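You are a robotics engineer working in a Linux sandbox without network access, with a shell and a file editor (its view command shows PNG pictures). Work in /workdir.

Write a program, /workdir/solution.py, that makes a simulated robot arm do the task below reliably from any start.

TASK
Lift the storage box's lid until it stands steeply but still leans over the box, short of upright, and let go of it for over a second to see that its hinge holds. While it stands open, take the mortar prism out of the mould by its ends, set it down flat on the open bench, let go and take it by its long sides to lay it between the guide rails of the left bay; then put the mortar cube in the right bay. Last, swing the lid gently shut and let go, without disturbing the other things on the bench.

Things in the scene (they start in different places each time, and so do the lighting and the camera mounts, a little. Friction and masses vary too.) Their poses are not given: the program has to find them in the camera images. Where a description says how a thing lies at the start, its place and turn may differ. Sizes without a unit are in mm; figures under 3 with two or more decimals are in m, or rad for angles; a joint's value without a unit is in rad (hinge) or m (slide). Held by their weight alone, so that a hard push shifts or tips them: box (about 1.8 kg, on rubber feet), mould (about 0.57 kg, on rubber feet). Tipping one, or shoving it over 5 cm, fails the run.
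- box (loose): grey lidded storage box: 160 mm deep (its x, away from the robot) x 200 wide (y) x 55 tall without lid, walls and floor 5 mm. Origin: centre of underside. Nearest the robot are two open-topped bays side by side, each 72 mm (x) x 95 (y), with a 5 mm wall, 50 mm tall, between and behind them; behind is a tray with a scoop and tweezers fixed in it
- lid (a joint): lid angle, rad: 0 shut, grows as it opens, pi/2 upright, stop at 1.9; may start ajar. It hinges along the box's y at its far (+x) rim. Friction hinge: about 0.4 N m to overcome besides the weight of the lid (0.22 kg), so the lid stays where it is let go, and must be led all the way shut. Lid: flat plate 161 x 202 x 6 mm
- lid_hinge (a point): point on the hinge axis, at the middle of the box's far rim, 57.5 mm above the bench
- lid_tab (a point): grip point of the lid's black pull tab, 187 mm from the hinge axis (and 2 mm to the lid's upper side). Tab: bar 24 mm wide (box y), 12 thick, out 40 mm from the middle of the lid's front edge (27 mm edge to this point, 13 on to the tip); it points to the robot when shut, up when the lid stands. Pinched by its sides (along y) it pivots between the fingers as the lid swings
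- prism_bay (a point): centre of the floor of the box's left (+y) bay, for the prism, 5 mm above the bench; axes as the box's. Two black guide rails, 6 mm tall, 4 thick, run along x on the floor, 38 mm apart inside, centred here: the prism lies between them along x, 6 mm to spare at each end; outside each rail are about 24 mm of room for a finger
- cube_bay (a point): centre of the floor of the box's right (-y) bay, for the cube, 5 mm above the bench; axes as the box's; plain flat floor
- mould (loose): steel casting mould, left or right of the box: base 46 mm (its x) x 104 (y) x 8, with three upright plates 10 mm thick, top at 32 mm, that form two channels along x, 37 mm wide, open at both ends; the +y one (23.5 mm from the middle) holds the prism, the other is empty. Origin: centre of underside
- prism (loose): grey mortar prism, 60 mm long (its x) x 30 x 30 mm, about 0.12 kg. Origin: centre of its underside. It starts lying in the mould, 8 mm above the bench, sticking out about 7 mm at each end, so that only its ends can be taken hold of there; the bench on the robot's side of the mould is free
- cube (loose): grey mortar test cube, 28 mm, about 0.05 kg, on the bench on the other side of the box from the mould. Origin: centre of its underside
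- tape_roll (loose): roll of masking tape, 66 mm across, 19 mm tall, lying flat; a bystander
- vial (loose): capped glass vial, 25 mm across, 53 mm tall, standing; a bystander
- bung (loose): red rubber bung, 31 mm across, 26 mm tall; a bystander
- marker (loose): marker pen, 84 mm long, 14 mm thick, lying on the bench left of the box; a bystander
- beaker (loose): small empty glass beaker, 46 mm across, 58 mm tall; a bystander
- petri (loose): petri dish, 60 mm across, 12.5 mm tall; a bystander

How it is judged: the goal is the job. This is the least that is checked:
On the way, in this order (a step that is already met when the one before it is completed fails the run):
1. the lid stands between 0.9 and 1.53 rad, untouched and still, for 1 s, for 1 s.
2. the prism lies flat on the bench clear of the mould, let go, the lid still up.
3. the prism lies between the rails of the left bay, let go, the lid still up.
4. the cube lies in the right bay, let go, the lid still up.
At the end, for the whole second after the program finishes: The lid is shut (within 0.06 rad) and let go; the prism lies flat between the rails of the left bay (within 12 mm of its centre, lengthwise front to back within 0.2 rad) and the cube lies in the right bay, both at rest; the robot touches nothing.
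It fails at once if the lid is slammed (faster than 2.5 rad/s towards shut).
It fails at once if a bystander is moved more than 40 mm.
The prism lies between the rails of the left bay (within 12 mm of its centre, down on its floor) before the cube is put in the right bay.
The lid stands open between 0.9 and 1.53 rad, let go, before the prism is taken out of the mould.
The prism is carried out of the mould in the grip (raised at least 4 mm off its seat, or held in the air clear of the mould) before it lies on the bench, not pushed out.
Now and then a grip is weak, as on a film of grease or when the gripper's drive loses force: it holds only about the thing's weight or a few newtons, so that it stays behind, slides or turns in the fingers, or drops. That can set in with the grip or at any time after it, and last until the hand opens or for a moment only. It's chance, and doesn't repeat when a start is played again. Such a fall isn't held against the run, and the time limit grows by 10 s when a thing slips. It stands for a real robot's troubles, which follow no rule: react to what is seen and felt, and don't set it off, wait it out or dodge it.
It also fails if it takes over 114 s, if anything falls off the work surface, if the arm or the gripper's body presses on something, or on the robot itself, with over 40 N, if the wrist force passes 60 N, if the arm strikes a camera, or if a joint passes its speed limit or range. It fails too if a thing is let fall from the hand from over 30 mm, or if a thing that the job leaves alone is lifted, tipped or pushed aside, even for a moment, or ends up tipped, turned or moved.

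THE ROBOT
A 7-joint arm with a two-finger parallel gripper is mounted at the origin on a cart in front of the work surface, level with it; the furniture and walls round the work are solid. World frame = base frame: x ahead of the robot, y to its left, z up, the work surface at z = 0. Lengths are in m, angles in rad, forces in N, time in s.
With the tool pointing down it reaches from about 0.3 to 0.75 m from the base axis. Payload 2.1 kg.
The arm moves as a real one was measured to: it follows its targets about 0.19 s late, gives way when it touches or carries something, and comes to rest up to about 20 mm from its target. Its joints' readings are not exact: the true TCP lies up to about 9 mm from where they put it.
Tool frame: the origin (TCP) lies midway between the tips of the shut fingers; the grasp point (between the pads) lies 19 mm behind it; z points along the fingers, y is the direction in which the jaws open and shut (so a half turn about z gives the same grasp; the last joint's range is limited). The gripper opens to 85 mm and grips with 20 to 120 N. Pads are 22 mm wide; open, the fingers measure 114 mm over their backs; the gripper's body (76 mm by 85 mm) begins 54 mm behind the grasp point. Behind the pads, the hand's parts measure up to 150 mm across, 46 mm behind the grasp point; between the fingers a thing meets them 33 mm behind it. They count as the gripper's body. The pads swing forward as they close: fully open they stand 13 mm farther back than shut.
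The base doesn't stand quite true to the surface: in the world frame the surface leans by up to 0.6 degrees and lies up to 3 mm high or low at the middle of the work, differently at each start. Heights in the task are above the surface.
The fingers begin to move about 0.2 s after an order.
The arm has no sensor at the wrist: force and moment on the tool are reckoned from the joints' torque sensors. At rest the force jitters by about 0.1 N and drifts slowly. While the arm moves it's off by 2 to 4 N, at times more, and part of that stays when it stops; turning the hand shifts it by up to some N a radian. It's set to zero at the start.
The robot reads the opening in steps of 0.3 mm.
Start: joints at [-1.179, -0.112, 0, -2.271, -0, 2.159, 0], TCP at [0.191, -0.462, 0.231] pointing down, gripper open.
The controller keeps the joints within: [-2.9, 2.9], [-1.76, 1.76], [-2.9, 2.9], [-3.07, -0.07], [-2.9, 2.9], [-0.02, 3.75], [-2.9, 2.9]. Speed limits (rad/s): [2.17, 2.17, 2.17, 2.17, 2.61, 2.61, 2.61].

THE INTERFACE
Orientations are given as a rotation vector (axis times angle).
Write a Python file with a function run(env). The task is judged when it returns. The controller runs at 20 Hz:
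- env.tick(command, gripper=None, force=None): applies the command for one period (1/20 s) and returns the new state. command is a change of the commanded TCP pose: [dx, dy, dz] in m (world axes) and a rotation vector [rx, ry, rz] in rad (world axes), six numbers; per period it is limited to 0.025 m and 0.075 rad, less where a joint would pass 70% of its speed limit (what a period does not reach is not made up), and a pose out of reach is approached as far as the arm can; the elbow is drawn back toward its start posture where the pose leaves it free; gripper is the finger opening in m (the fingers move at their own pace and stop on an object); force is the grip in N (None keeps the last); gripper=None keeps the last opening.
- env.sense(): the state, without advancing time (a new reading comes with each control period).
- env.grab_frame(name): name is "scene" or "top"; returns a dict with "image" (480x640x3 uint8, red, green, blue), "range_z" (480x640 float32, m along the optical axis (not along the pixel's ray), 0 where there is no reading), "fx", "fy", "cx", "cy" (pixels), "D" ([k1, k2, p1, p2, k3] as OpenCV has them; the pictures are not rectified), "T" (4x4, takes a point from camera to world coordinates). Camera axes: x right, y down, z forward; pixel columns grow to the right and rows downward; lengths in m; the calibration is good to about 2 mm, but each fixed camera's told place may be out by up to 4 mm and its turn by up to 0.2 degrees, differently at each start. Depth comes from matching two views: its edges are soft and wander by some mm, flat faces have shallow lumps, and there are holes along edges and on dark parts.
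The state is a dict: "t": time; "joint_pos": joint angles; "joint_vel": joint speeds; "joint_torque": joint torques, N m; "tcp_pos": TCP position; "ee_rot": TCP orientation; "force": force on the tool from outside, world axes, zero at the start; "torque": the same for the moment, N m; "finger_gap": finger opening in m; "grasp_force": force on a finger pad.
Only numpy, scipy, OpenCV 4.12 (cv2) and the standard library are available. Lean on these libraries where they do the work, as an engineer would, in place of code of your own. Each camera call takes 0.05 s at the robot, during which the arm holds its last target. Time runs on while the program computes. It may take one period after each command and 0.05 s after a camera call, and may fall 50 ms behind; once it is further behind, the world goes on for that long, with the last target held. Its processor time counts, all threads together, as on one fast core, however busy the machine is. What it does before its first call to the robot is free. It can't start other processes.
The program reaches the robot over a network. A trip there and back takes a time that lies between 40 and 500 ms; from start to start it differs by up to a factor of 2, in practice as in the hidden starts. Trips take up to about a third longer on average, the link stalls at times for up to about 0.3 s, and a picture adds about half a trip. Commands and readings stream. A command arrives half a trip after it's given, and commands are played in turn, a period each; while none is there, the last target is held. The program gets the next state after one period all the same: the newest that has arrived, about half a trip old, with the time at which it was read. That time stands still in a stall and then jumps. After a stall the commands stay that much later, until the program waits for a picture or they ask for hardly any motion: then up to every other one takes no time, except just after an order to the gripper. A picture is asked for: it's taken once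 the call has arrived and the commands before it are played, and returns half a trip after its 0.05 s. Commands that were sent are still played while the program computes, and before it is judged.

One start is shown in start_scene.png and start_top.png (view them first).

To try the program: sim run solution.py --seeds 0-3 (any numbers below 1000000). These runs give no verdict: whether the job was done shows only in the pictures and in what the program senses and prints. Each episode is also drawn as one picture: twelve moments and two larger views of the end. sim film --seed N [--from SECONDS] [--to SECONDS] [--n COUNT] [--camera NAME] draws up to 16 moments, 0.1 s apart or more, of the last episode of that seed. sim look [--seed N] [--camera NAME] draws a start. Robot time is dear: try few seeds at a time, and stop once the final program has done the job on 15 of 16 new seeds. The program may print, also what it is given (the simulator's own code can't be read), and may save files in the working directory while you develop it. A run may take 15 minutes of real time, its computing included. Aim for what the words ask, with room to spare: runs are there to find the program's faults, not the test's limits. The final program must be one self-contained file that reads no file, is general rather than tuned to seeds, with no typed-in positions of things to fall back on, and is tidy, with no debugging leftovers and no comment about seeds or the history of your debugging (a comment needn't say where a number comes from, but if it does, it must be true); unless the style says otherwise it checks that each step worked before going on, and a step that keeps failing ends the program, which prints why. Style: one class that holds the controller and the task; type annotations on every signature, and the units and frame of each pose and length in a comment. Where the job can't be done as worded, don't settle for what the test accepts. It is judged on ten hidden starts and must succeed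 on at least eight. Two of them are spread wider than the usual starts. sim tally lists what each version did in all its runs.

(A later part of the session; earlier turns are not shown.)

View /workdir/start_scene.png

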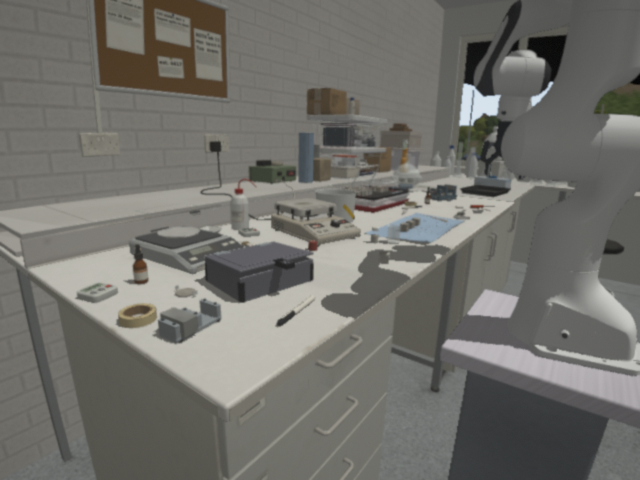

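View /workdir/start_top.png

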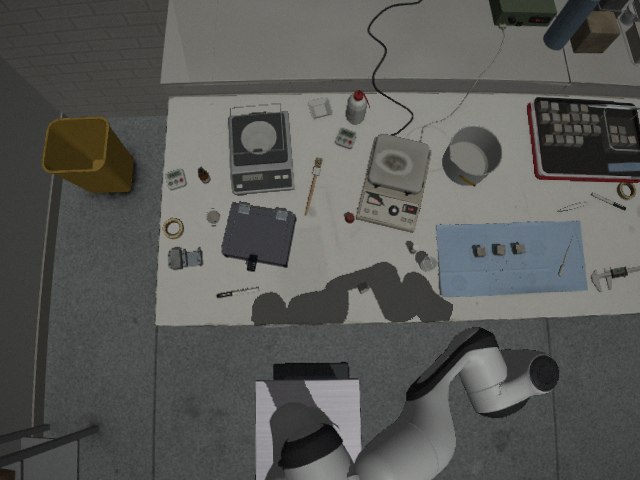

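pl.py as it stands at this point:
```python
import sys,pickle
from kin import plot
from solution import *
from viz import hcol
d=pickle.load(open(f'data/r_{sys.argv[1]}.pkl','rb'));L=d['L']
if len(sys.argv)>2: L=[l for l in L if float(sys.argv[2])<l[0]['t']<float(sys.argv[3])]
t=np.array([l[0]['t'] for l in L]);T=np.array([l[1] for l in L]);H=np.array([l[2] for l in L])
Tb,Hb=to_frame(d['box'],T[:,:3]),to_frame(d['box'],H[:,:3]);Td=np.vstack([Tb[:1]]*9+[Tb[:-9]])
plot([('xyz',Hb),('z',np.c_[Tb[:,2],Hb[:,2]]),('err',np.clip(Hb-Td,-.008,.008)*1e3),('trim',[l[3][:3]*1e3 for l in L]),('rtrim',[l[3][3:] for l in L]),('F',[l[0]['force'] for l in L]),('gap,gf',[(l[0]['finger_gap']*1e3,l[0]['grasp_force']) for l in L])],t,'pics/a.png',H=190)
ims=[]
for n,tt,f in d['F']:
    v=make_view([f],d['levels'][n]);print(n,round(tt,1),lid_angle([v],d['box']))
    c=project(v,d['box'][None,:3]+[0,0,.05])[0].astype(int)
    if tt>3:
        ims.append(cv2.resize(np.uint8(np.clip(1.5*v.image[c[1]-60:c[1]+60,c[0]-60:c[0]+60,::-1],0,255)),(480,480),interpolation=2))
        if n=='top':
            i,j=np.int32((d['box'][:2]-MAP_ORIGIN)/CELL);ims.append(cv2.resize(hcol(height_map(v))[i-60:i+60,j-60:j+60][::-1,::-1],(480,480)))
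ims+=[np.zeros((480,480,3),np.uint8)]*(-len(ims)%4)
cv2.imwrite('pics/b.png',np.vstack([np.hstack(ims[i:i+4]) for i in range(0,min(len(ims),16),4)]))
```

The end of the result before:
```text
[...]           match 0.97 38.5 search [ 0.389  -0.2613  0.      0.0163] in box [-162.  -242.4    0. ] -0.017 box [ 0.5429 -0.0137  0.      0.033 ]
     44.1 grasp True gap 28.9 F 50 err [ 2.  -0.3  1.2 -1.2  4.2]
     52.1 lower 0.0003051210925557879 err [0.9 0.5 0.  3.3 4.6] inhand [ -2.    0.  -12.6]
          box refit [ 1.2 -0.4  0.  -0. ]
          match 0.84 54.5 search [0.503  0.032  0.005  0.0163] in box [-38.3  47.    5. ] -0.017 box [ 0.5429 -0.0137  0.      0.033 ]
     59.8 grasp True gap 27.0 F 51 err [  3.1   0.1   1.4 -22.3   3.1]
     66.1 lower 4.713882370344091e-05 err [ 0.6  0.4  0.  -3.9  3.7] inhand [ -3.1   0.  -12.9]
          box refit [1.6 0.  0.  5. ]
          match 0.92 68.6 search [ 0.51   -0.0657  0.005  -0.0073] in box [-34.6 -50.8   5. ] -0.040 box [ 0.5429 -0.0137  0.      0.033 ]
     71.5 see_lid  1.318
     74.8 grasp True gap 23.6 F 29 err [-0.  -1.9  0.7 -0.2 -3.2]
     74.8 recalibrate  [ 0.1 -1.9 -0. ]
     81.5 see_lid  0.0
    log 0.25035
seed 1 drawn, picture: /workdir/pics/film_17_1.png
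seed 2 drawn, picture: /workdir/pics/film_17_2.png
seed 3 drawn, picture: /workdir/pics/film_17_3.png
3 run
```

```bash
cd /workdir; python pl.py 0.27698 >/dev/null; python - <<'E'
import pickle,numpy as np
for k,a,b in (('0.27698',36.8,38.8),('0.25035',35.6,37.6)):
  for s,T,H,_ in pickle.load(open(f'data/r_{k}.pkl','rb'))['L'][::2]:
    if a<s['t']<b: print('%.2f z %.1f gap %.1f gf %.1f'%(s['t'],H[2]*1e3,s['finger_gap']*1e3,s['grasp_force']),s['force'].round(1))
E
```

View /workdir/pics/a.png

View /workdir/pics/film_17_2.png

```text
36.84 z 12.5 gap 37.9 gf 0.0 [0.1 4.  0.8]
36.93 z 12.7 gap 28.9 gf 50.6 [0.6 3.4 1.7]
37.03 z 13.1 gap 28.9 gf 51.2 [-0.4  4.1  4.3]
37.14 z 13.1 gap 29.5 gf 20.9 [0.4 4.  1.5]
37.23 z 13.0 gap 29.8 gf 5.3 [0.1 3.8 1.7]
37.33 z 12.9 gap 29.8 gf 4.9 [0.4 3.7 1.5]
37.44 z 12.9 gap 29.8 gf 4.9 [0.5 3.8 1.3]
37.53 z 12.9 gap 29.8 gf 4.9 [0.6 4.  1.3]
37.61 z 12.9 gap 29.8 gf 4.9 [0.5 4.1 1.2]
37.74 z 13.1 gap 29.8 gf 4.7 [0.2 3.4 0.3]
37.81 z 14.5 gap 29.8 gf 4.5 [0.4 3.6 0. ]
37.94 z 18.5 gap 29.8 gf 3.4 [0.4 5.2 0.1]
38.04 z 26.1 gap 29.5 gf 4.7 [ 0.6  5.2 -0.2]
38.12 z 32.7 gap 21.1 gf 0.0 [1.3 4.3 0.5]
38.21 z 38.7 gap 6.2 gf 0.0 [1.5 4.3 0.4]
38.34 z 41.9 gap 0.0 gf 0.0 [ 2.2  3.7 -0.3]
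38.43 z 45.2 gap 0.0 gf 0.0 [ 2.2  3.1 -0.8]
38.54 z 48.0 gap 0.0 gf 0.0 [ 2.1  3.9 -1. ]
38.64 z 54.3 gap 0.0 gf 0.0 [2.5 4.2 0.1]
38.73 z 62.4 gap 0.0 gf 0.0 [1.6 4.5 1.1]
35.63 z 12.5 gap 41.9 gf 0.0 [-0.6 -0.1 -2. ]
35.75 z 12.3 gap 28.9 gf 50.6 [-0.1 -0.5 -1.8]
35.85 z 12.9 gap 28.9 gf 51.5 [-1.1  1.5  3. ]
35.92 z 12.6 gap 28.9 gf 51.1 [-0.9  0.3 -0.1]
36.05 z 12.6 gap 29.8 gf 8.3 [-0.1 -0.1 -1.6]
36.12 z 12.6 gap 29.8 gf 8.0 [-0.1  0.1 -1.6]
36.25 z 12.6 gap 29.8 gf 7.9 [-0.2  0.1 -1.6]
36.32 z 12.6 gap 29.8 gf 7.9 [-0.5  0.2 -1.7]
36.45 z 12.7 gap 29.8 gf 7.7 [-0.4  0.2 -2.9]
36.54 z 14.2 gap 29.8 gf 7.1 [ 0.2  0.2 -3.5]
36.64 z 18.2 gap 29.8 gf 5.9 [-0.6 -0.1 -2.6]
36.75 z 23.4 gap 29.5 gf 7.4 [-0.4 -0.5 -2.6]
36.84 z 30.7 gap 19.1 gf 0.0 [-1.2 -0.8 -1.8]
36.95 z 38.6 gap 1.7 gf 0.0 [-1.  -0.8 -1.4]
36.95 z 41.1 gap 1.7 gf 0.0 [-1.  -0.8 -1.4]
37.13 z 41.1 gap 0.0 gf 0.0 [-0.1 -0.3 -1.7]
37.24 z 47.1 gap 0.0 gf 0.0 [-0.7 -0.3 -1.1]
37.35 z 51.3 gap 0.0 gf 0.0 [-0.5 -0.4 -0.4]
37.45 z 54.5 gap 0.0 gf 0.0 [-0.1 -0.5 -1.1]
37.54 z 57.5 gap 0.0 gf 0.0 [ 0.1 -0.2 -1.6]
```

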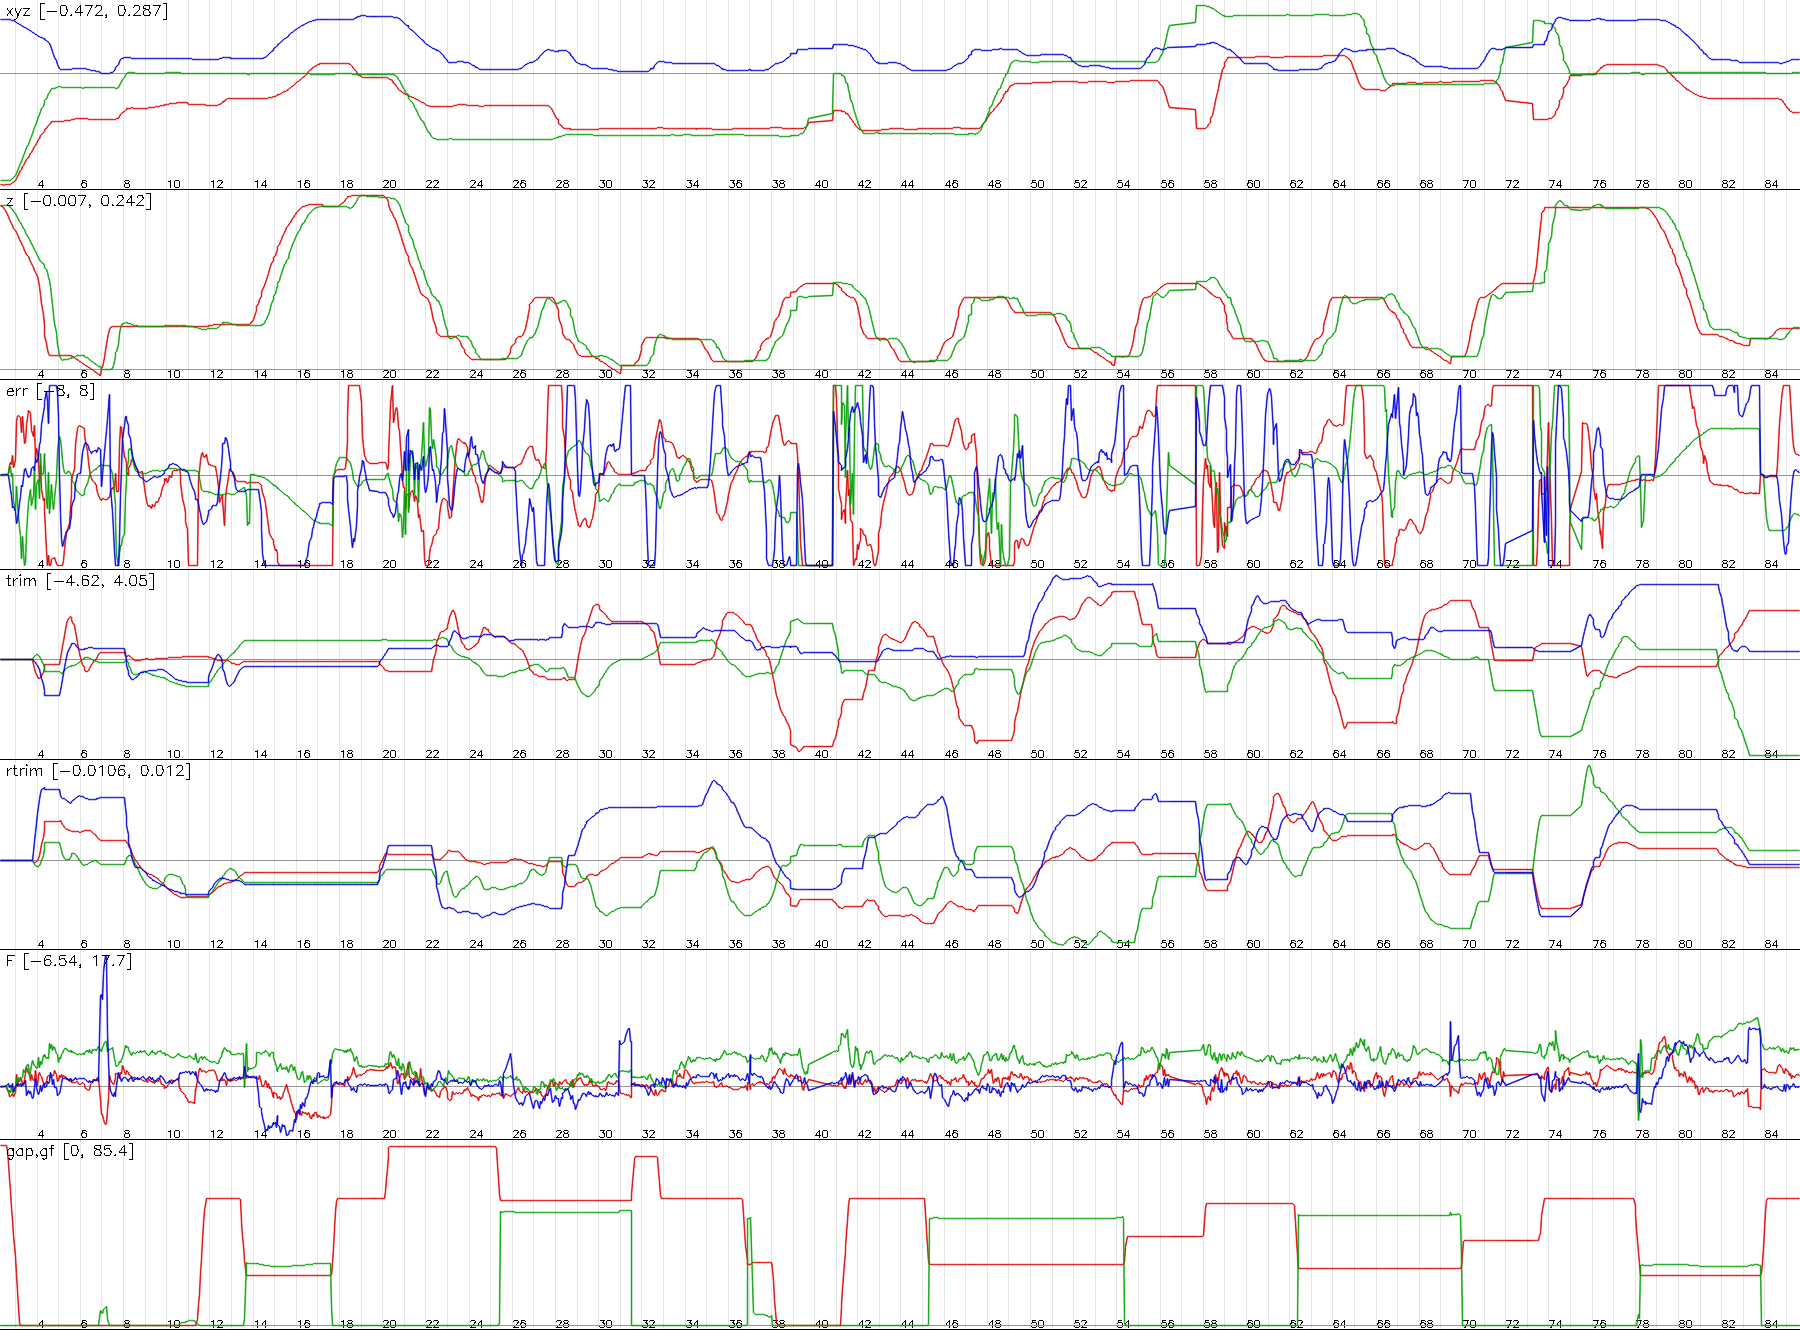

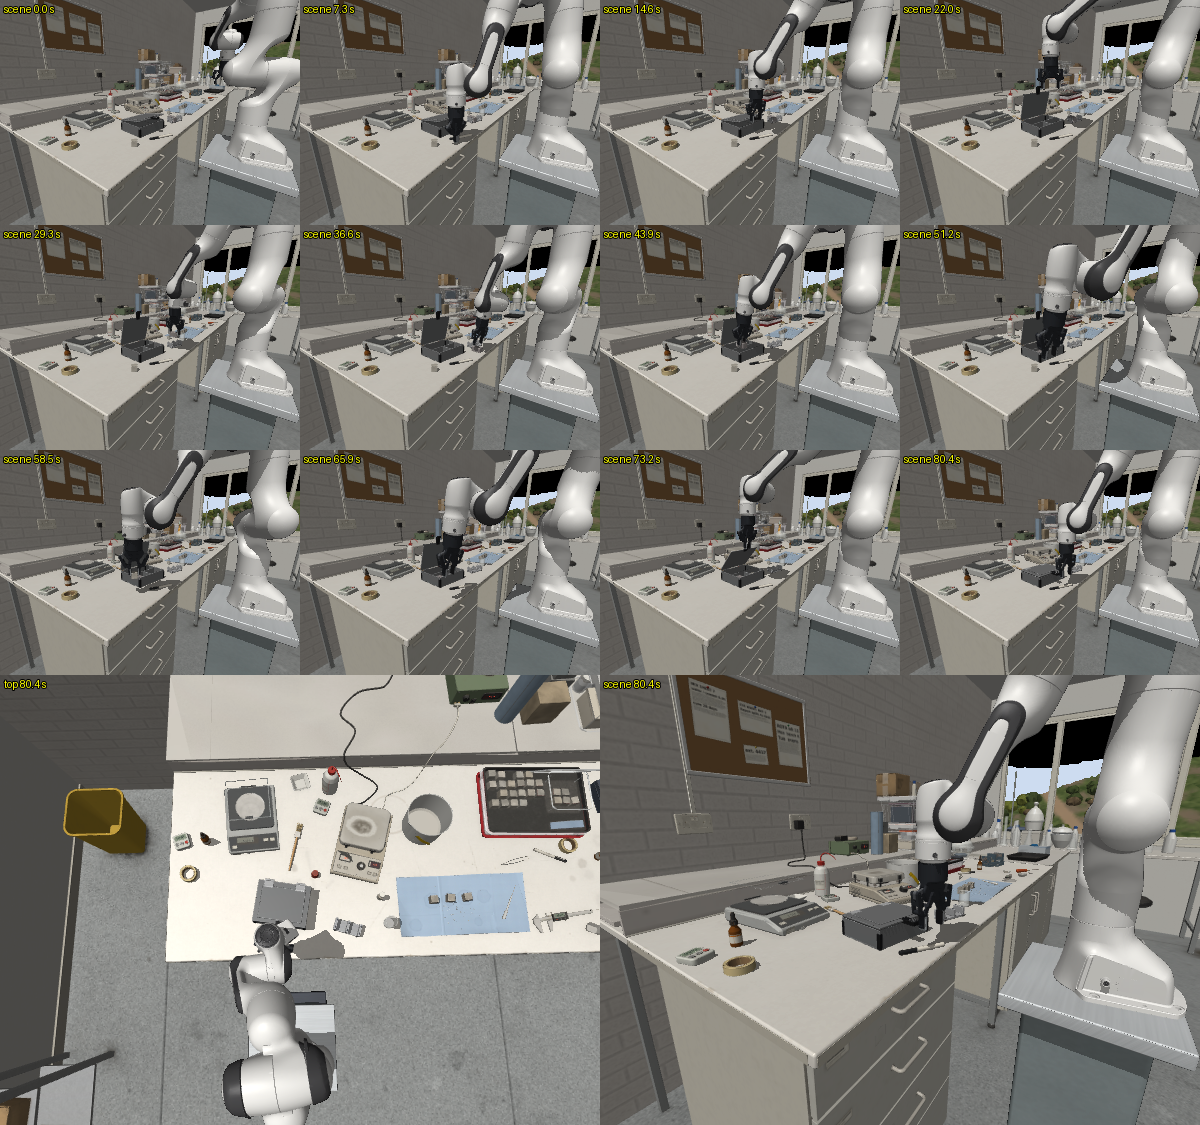

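```bash
cd /workdir; python - <<'E'
import pickle,numpy as np
for k,a,b in (('0.27698',44.3,45.7),('0.25035',58.6,60),('0.25035',9.6,10.9)):
  for s,T,H,_ in pickle.load(open(f'data/r_{k}.pkl','rb'))['L'][::2]:
    if a<s['t']<b: print('%.2f gap %.1f gf %.1f'%(s['t'],s['finger_gap']*1e3,s['grasp_force']),((H-T)*1e3).round(1),round(H[0]*1e3,1),s['force'].round(1))
E
sim run dev.py --seeds 4-6
```

```text
44.32 gap 60.1 gf 0.0 [-1.9  1.4  9.  -1.3 -1.3] 383.7 [ 1.2  4.1 -0.3]
44.42 gap 60.1 gf 0.0 [-2.1  1.3  4.5 -0.6 -3. ] 383.6 [0.2 4.6 0.3]
44.50 gap 60.1 gf 0.0 [-1.9  1.   0.9 -0.1 -4.7] 383.7 [0.8 4.5 0.1]
44.62 gap 60.1 gf 0.0 [-1.6  0.8 -0.5 -1.1 -5.6] 384.1 [ 0.8  4.1 -0.5]
44.71 gap 60.1 gf 0.0 [-0.6  0.2 -0.5 -2.  -4.3] 385.0 [ 0.9  4.1 -0.8]
44.82 gap 60.1 gf 0.0 [ 0.  -0.2 -0.2 -2.8 -2.7] 385.7 [ 0.8  3.9 -1. ]
44.89 gap 60.1 gf 0.0 [ 0.4 -0.2  0.  -3.4 -1.4] 386.1 [ 0.8  3.8 -0.8]
45.01 gap 60.1 gf 0.0 [ 0.8 -0.3  0.1 -3.3 -0. ] 386.5 [ 0.8  3.8 -0.7]
45.10 gap 60.1 gf 0.0 [ 1.2 -0.3  0.3 -3.2  1.2] 386.9 [ 0.6  3.7 -0.9]
45.22 gap 45.5 gf 0.0 [ 1.7 -0.4  0.5 -3.1  2.6] 387.4 [ 0.4  3.7 -0.7]
45.32 gap 30.6 gf 0.3 [ 2.3 -0.5  0.8 -2.7  4.2] 388.0 [ 0.9  3.3 -0. ]
45.41 gap 28.9 gf 50.3 [ 3.  -1.2  1.6 -2.7  6.5] 388.7 [ 1.8  3.9 -1.6]
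45.52 gap 28.9 gf 50.8 [ 2.7 -0.6  1.3 -1.8  6.2] 388.4 [0.6 4.1 1.2]
45.61 gap 28.9 gf 50.8 [ 2.7 -0.6 -0.2 -1.4  6.4] 388.4 [0.9 4.3 1.7]
58.74 gap 57.9 gf 0.0 [-2.9 -2.1  1.2  2.4 -7.7] 400.9 [-2.5 -0.8 -2. ]
58.83 gap 57.9 gf 0.0 [-2.4 -1.7 -0.4  3.7 -7.6] 401.4 [-2.3 -0.2 -2. ]
58.94 gap 57.9 gf 0.0 [-1.3 -1.1 -0.5  4.7 -6.3] 402.5 [-2.6 -0.2 -1.9]
59.00 gap 57.9 gf 0.0 [-0.3 -0.6 -0.2  5.4 -4.6] 403.5 [-2.4 -0.4 -1.6]
59.14 gap 57.9 gf 0.0 [ 0.4 -0.4  0.   6.2 -3.1] 404.2 [-1.8 -0.2 -1.9]
59.24 gap 57.9 gf 0.0 [ 0.8 -0.4  0.1  6.9 -1.9] 404.6 [-2.  -0.3 -1.9]
59.33 gap 57.9 gf 0.0 [ 1.  -0.3  0.2  7.5 -0.7] 404.8 [-2.1 -0.5 -2. ]
59.44 gap 57.3 gf 0.0 [ 1.4 -0.2  0.4  8.   1. ] 405.2 [-2.1 -0.7 -2. ]
59.52 gap 46.1 gf 0.0 [ 1.9 -0.   0.6  7.7  2.7] 405.7 [-2.1 -0.7 -1.9]
59.64 gap 28.4 gf 0.1 [2.5 0.3 0.9 1.5 3.7] 406.3 [-1.8 -0.2 -1.1]
59.72 gap 27.0 gf 50.3 [ 3.3  0.7  1.7 -8.5  5.2] 407.1 [-1.5 -0.  -1.3]
59.84 gap 27.0 gf 50.6 [  3.2   0.2   1.5 -18.    3.6] 407.0 [-2.3 -0.4  0. ]
59.93 gap 27.0 gf 50.5 [  3.1   0.1  -0.1 -23.8   3.1] 406.9 [-2.3 -0.4 -0.1]
9.61 gap 0.0 gf 0.0 [-8.2 -0.  -0.6  1.1 -4. ] 406.8 [-2.1 -0.1 -1.4]
9.72 gap 0.0 gf 0.0 [-8.2 -0.1 -0.6  0.9 -3.5] 408.1 [-1.9 -0.1 -1.2]
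9.82 gap 0.0 gf 0.0 [-8.1 -0.1 -0.6  0.8 -2.9] 409.7 [-1.7 -0.  -1.4]
9.92 gap 0.0 gf 0.0 [-7.9 -0.  -0.6  0.7 -2.1] 411.3 [-2.  -0.1 -1.3]
10.02 gap 0.0 gf 0.0 [-7.8 -0.  -0.6  0.6 -1.3] 412.8 [-1.8  0.2 -0.9]
10.11 gap 0.0 gf 0.0 [-7.6 -0.  -0.5  0.6 -0.4] 414.3 [-1.8  0.3 -1.3]
10.22 gap 0.0 gf 0.0 [-7.8 -0.  -0.4  0.5  0.3] 415.6 [-1.9 -0.2 -1.2]
10.31 gap 0.0 gf 0.0 [-7.2  0.  -0.3  0.5  1.7] 417.5 [-2.  -0.5 -1.4]
10.42 gap -0.0 gf 1.0 [-6.3  0.1 -0.   0.6  3.4] 419.9 [-4.4 -0.5 -0.6]
10.47 gap -0.0 gf 1.0 [-7.4  0.1 -0.2  0.7  1.8] 420.2 [-4.5 -0.4 -0.5]
10.62 gap -0.0 gf 1.3 [ 0.8  0.3 -0.1  0.8 -4.2] 414.0 [-5.1 -0.3 -0.6]
10.70 gap -0.0 gf 1.7 [ 2.6  0.4 -0.1  0.8 -8.5] 414.1 [-5.5 -0.4 -0.4]
10.82 gap -0.0 gf 2.0 [  4.3   0.4  -0.1   0.7 -12.8] 414.1 [-6.1 -0.4  0. ]
seed 4: ran (83.92 s, 1.93 s of it while the program computed)
  peaks (forces smoothed over 0.04 s; joint_speed as a share of its limit): {'wrist_N': 16.93, 'joint_speed': 0.68}
  printed:
          match 0.97      match 0.93  0.0 survey  box [ 0.5497  0.0084  0.     -0.0645] lid 0.082 mould [0.4767 0.3039 0.     0.24  ] cube [ 0.5121 -0.2265  0.      0.6283]
      7.7 recalibrate  [0.  0.  5.5]
     12.6 recalibrate  [ 9.5 -0.6  0. ]
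     16.0 grasp True gap 23.6 F 26 err [ 0.6 -0.2 -1.   0.1  0.7]
     16.0 recalibrate  [-0.  -0.2 -0. ]
     21.6 see_lid  1.378
     28.6 grasp True gap 59.3 F 55 err [ 1.   0.4  0.7  0.6 -0.2]
     34.1 lower -0.0010402361842029957 err [1.4 0.6 0.  1.2 2.8] inhand [-0.1  0.  -7.2]
     40.7 grasp True gap 28.9 F 51 err [0.7 0.8 1.4 0.  0.9]
     49.0 lower 0.0005671516966726138 err [-0.3  0.4  0.   0.7  3.4] inhand [ -0.6  -0.  -12.8]
          box refit [-0.4 -0.4  0.  -5. ]
          match 0.89 51.6 search [0.5147 0.0607 0.005  3.0652] in box [-38.3  49.9   5. ] 3.130 box [ 0.5497  0.0084  0.     -0.0645]
     59.0 grasp True gap 27.0 F 51 err [ 1.  -0.1  1.2  2.9  1.9]
     65.5 lower -2.7375467509423157e-05 err [ 1.1 -0.6  0.   3.5  5.5] inhand [ -0.7   0.  -12.8]
          box refit [-0.4 -0.4  0.  -5. ]
          match 0.92 68.2 search [ 0.5113 -0.039   0.005  -0.12  ] in box [-35.2 -49.8   5. ] -0.056 box [ 0.5497  0.0084  0.     -0.0645]
     71.6 see_lid  1.373
     75.5 grasp True gap 23.0 F 28 err [ 1.  -2.   1.5 -0.8  3.4]
     75.5 recalibrate  [-0.1 -1.9 -0. ]
     81.9 see_lid  0.007
    log 0.27526
seed 5: ran (104.02 s, 2.88 s of it while the program computed)
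  peaks (forces smoothed over 0.04 s; joint_speed as a share of its limit): {'wrist_N': 32.98, 'joint_speed': 0.58}
  printed:
          match 0.96      match 0.96  0.0 survey  box [ 0.5833  0.0573  0.     -0.087 ] lid 0.122 mould [ 0.5036  0.3162  0.     -0.345 ] cube [ 0.5448 -0.2391  0.     -0.6283]
      7.9 recalibrate  [0.  0.  1.6]
     12.0 recalibrate  [ 6.8 -0.6  0. ]
     15.5 grasp True gap 23.6 F 27 err [ 0.5  0.1 -0.9  6.   1.5]
     15.5 recalibrate  [0.  0.2 0. ]
     21.1 see_lid  1.356
     27.0 grasp True gap 59.3 F 54 err [ 0.4 -0.5  0.1 -1.  -0.7]
     32.7 lower -0.0011204562529228135 err [ 0.6 -0.7  0.  -0.4 -1.6] inhand [ 0.3  0.  -6.6]
     39.4 grasp True gap 28.9 F 51 err [1.  1.  1.3 0.2 1.5]
     47.4 lower 0.0006765720360556587 err [ 0.9 -0.   0.   0.7  3.5] inhand [ -0.9  -0.  -12.7]
          box refit [0. 0. 0. 5.]
          match 0.82 50.1 search [0.559  0.1143 0.005  0.3054] in box [-29.2  54.7   5. ] 0.392 box [ 0.5833  0.0573  0.     -0.087 ]
     57.7 grasp False gap 16.6 F 1 err [ 4.9  3.1 22.  14.8  9.7]
          box refit [-0.4  0.   0.   0. ]
          match 0.85 60.6 search [0.588  0.122  0.005  1.0054] in box [-1.  64.8  5. ] 1.092 box [ 0.5833  0.0573  0.     -0.087 ]
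     68.0 grasp False gap 18.3 F 5 err [ 2.3  2.3 17.1  9.1  7.8]
          box refit [  1.2  -0.4   0.  -10. ]
          match 0.83 70.6 search [0.554  0.1087 0.005  3.0652] in box [-33.7  48.6   5. ] 3.152 box [ 0.5833  0.0573  0.     -0.087 ]
     79.5 grasp True gap 27.0 F 52 err [ 1.6  0.   0.9 -5.9  1.4]
     86.1 lower -0.00014512249469771435 err [ 0.4 -0.8  0.   1.9  2.3] inhand [ -1.3  -0.  -12.5]
          box refit [ 1.2  0.   0.  -5. ]
          match 0.94 88.7 search [0.5457 0.011  0.005  1.5381] in box [-33.5 -49.4   5. ] 1.625 box [ 0.5833  0.0573  0.     -0.087 ]
     92.1 see_lid  1.427
     95.2 grasp True gap 23.3 F 27 err [ 1.4 -2.7  0.4 -0.7 -1.6]
     95.2 recalibrate  [-0.2 -2.5 -0. ]
    102.0 see_lid  0.0
    log 0.24080
seed 6: ran (69.08 s, 2.88 s of it while the program computed)
  peaks (forces smoothed over 0.04 s; joint_speed as a share of its limit): {'wrist_N': 24.46, 'joint_speed': 0.6}
  printed:
          match 0.96      match 0.93  0.0 survey  box [ 0.5647  0.0033  0.     -0.0465] lid 0.051 mould [ 0.5415  0.3054  0.     -0.095 ] cube [ 0.585  -0.2244  0.      0.0393]
      6.9 recalibrate  [0.  0.  6.1]
     10.4 recalibrate  [ 3.  -0.1  0. ]
     13.2 grasp True gap 23.6 F 27 err [ 0.2  0.2 -1.1 -0.9 -1.9]
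     13.2 recalibrate  [0.  0.2 0. ]
     18.8 see_lid  1.361
     25.0 grasp True gap 59.0 F 57 err [ 0.1 -0.3 -0.2 -0.1 -0.8]
     30.4 lower -0.0007766775503144328 err [ 0.2 -0.3  0.   3.4 -1.1] inhand [ 0.3  0.  -6.3]
     36.8 grasp True gap 28.9 F 51 err [ 0.5  1.   1.9 -0.2  1.2]
     45.2 lower -0.0007050671096205108 err [ 0.9  0.   0.  -0.1  4.2] inhand [ -0.5  -0.  -13.3]
          box refit [-0.4 -0.8  0.  -5. ]
          match 0.81 47.8 search [0.501  0.0467 0.005  0.5654] in box [-65.6  40.3   5. ] 0.612 box [ 0.5647  0.0033  0.     -0.0465]
          box refit [-0.4 -0.8  0.  -5. ]
          match 0.81 54.0 search [0.501  0.047  0.005  0.5654] in box [-65.6  40.7   5. ] 0.612 box [ 0.5647  0.0033  0.     -0.0465]
          box refit [-0.4 -0.8  0.  -5. ]
          match 0.83 60.4 search [0.5013 0.047  0.005  0.5654] in box [-65.3  40.7   5. ] 0.612 box [ 0.5647  0.0033  0.     -0.0465]
          box refit [-0.4 -0.8  0.  -5. ]
          match 0.83 66.5 search [0.4983 0.0443 0.005  0.6854] in box [-68.2  37.9   5. ] 0.732 box [ 0.5647  0.0033  0.     -0.0465]
    Stopped: the prism could not be laid between the rails
    log 0.25974
seed 4 drawn, picture: /workdir/pics/film_20_4.png
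seed 5 drawn, picture: /workdir/pics/film_20_5.png
seed 6 drawn, picture: /workdir/pics/film_20_6.png
3 run
```

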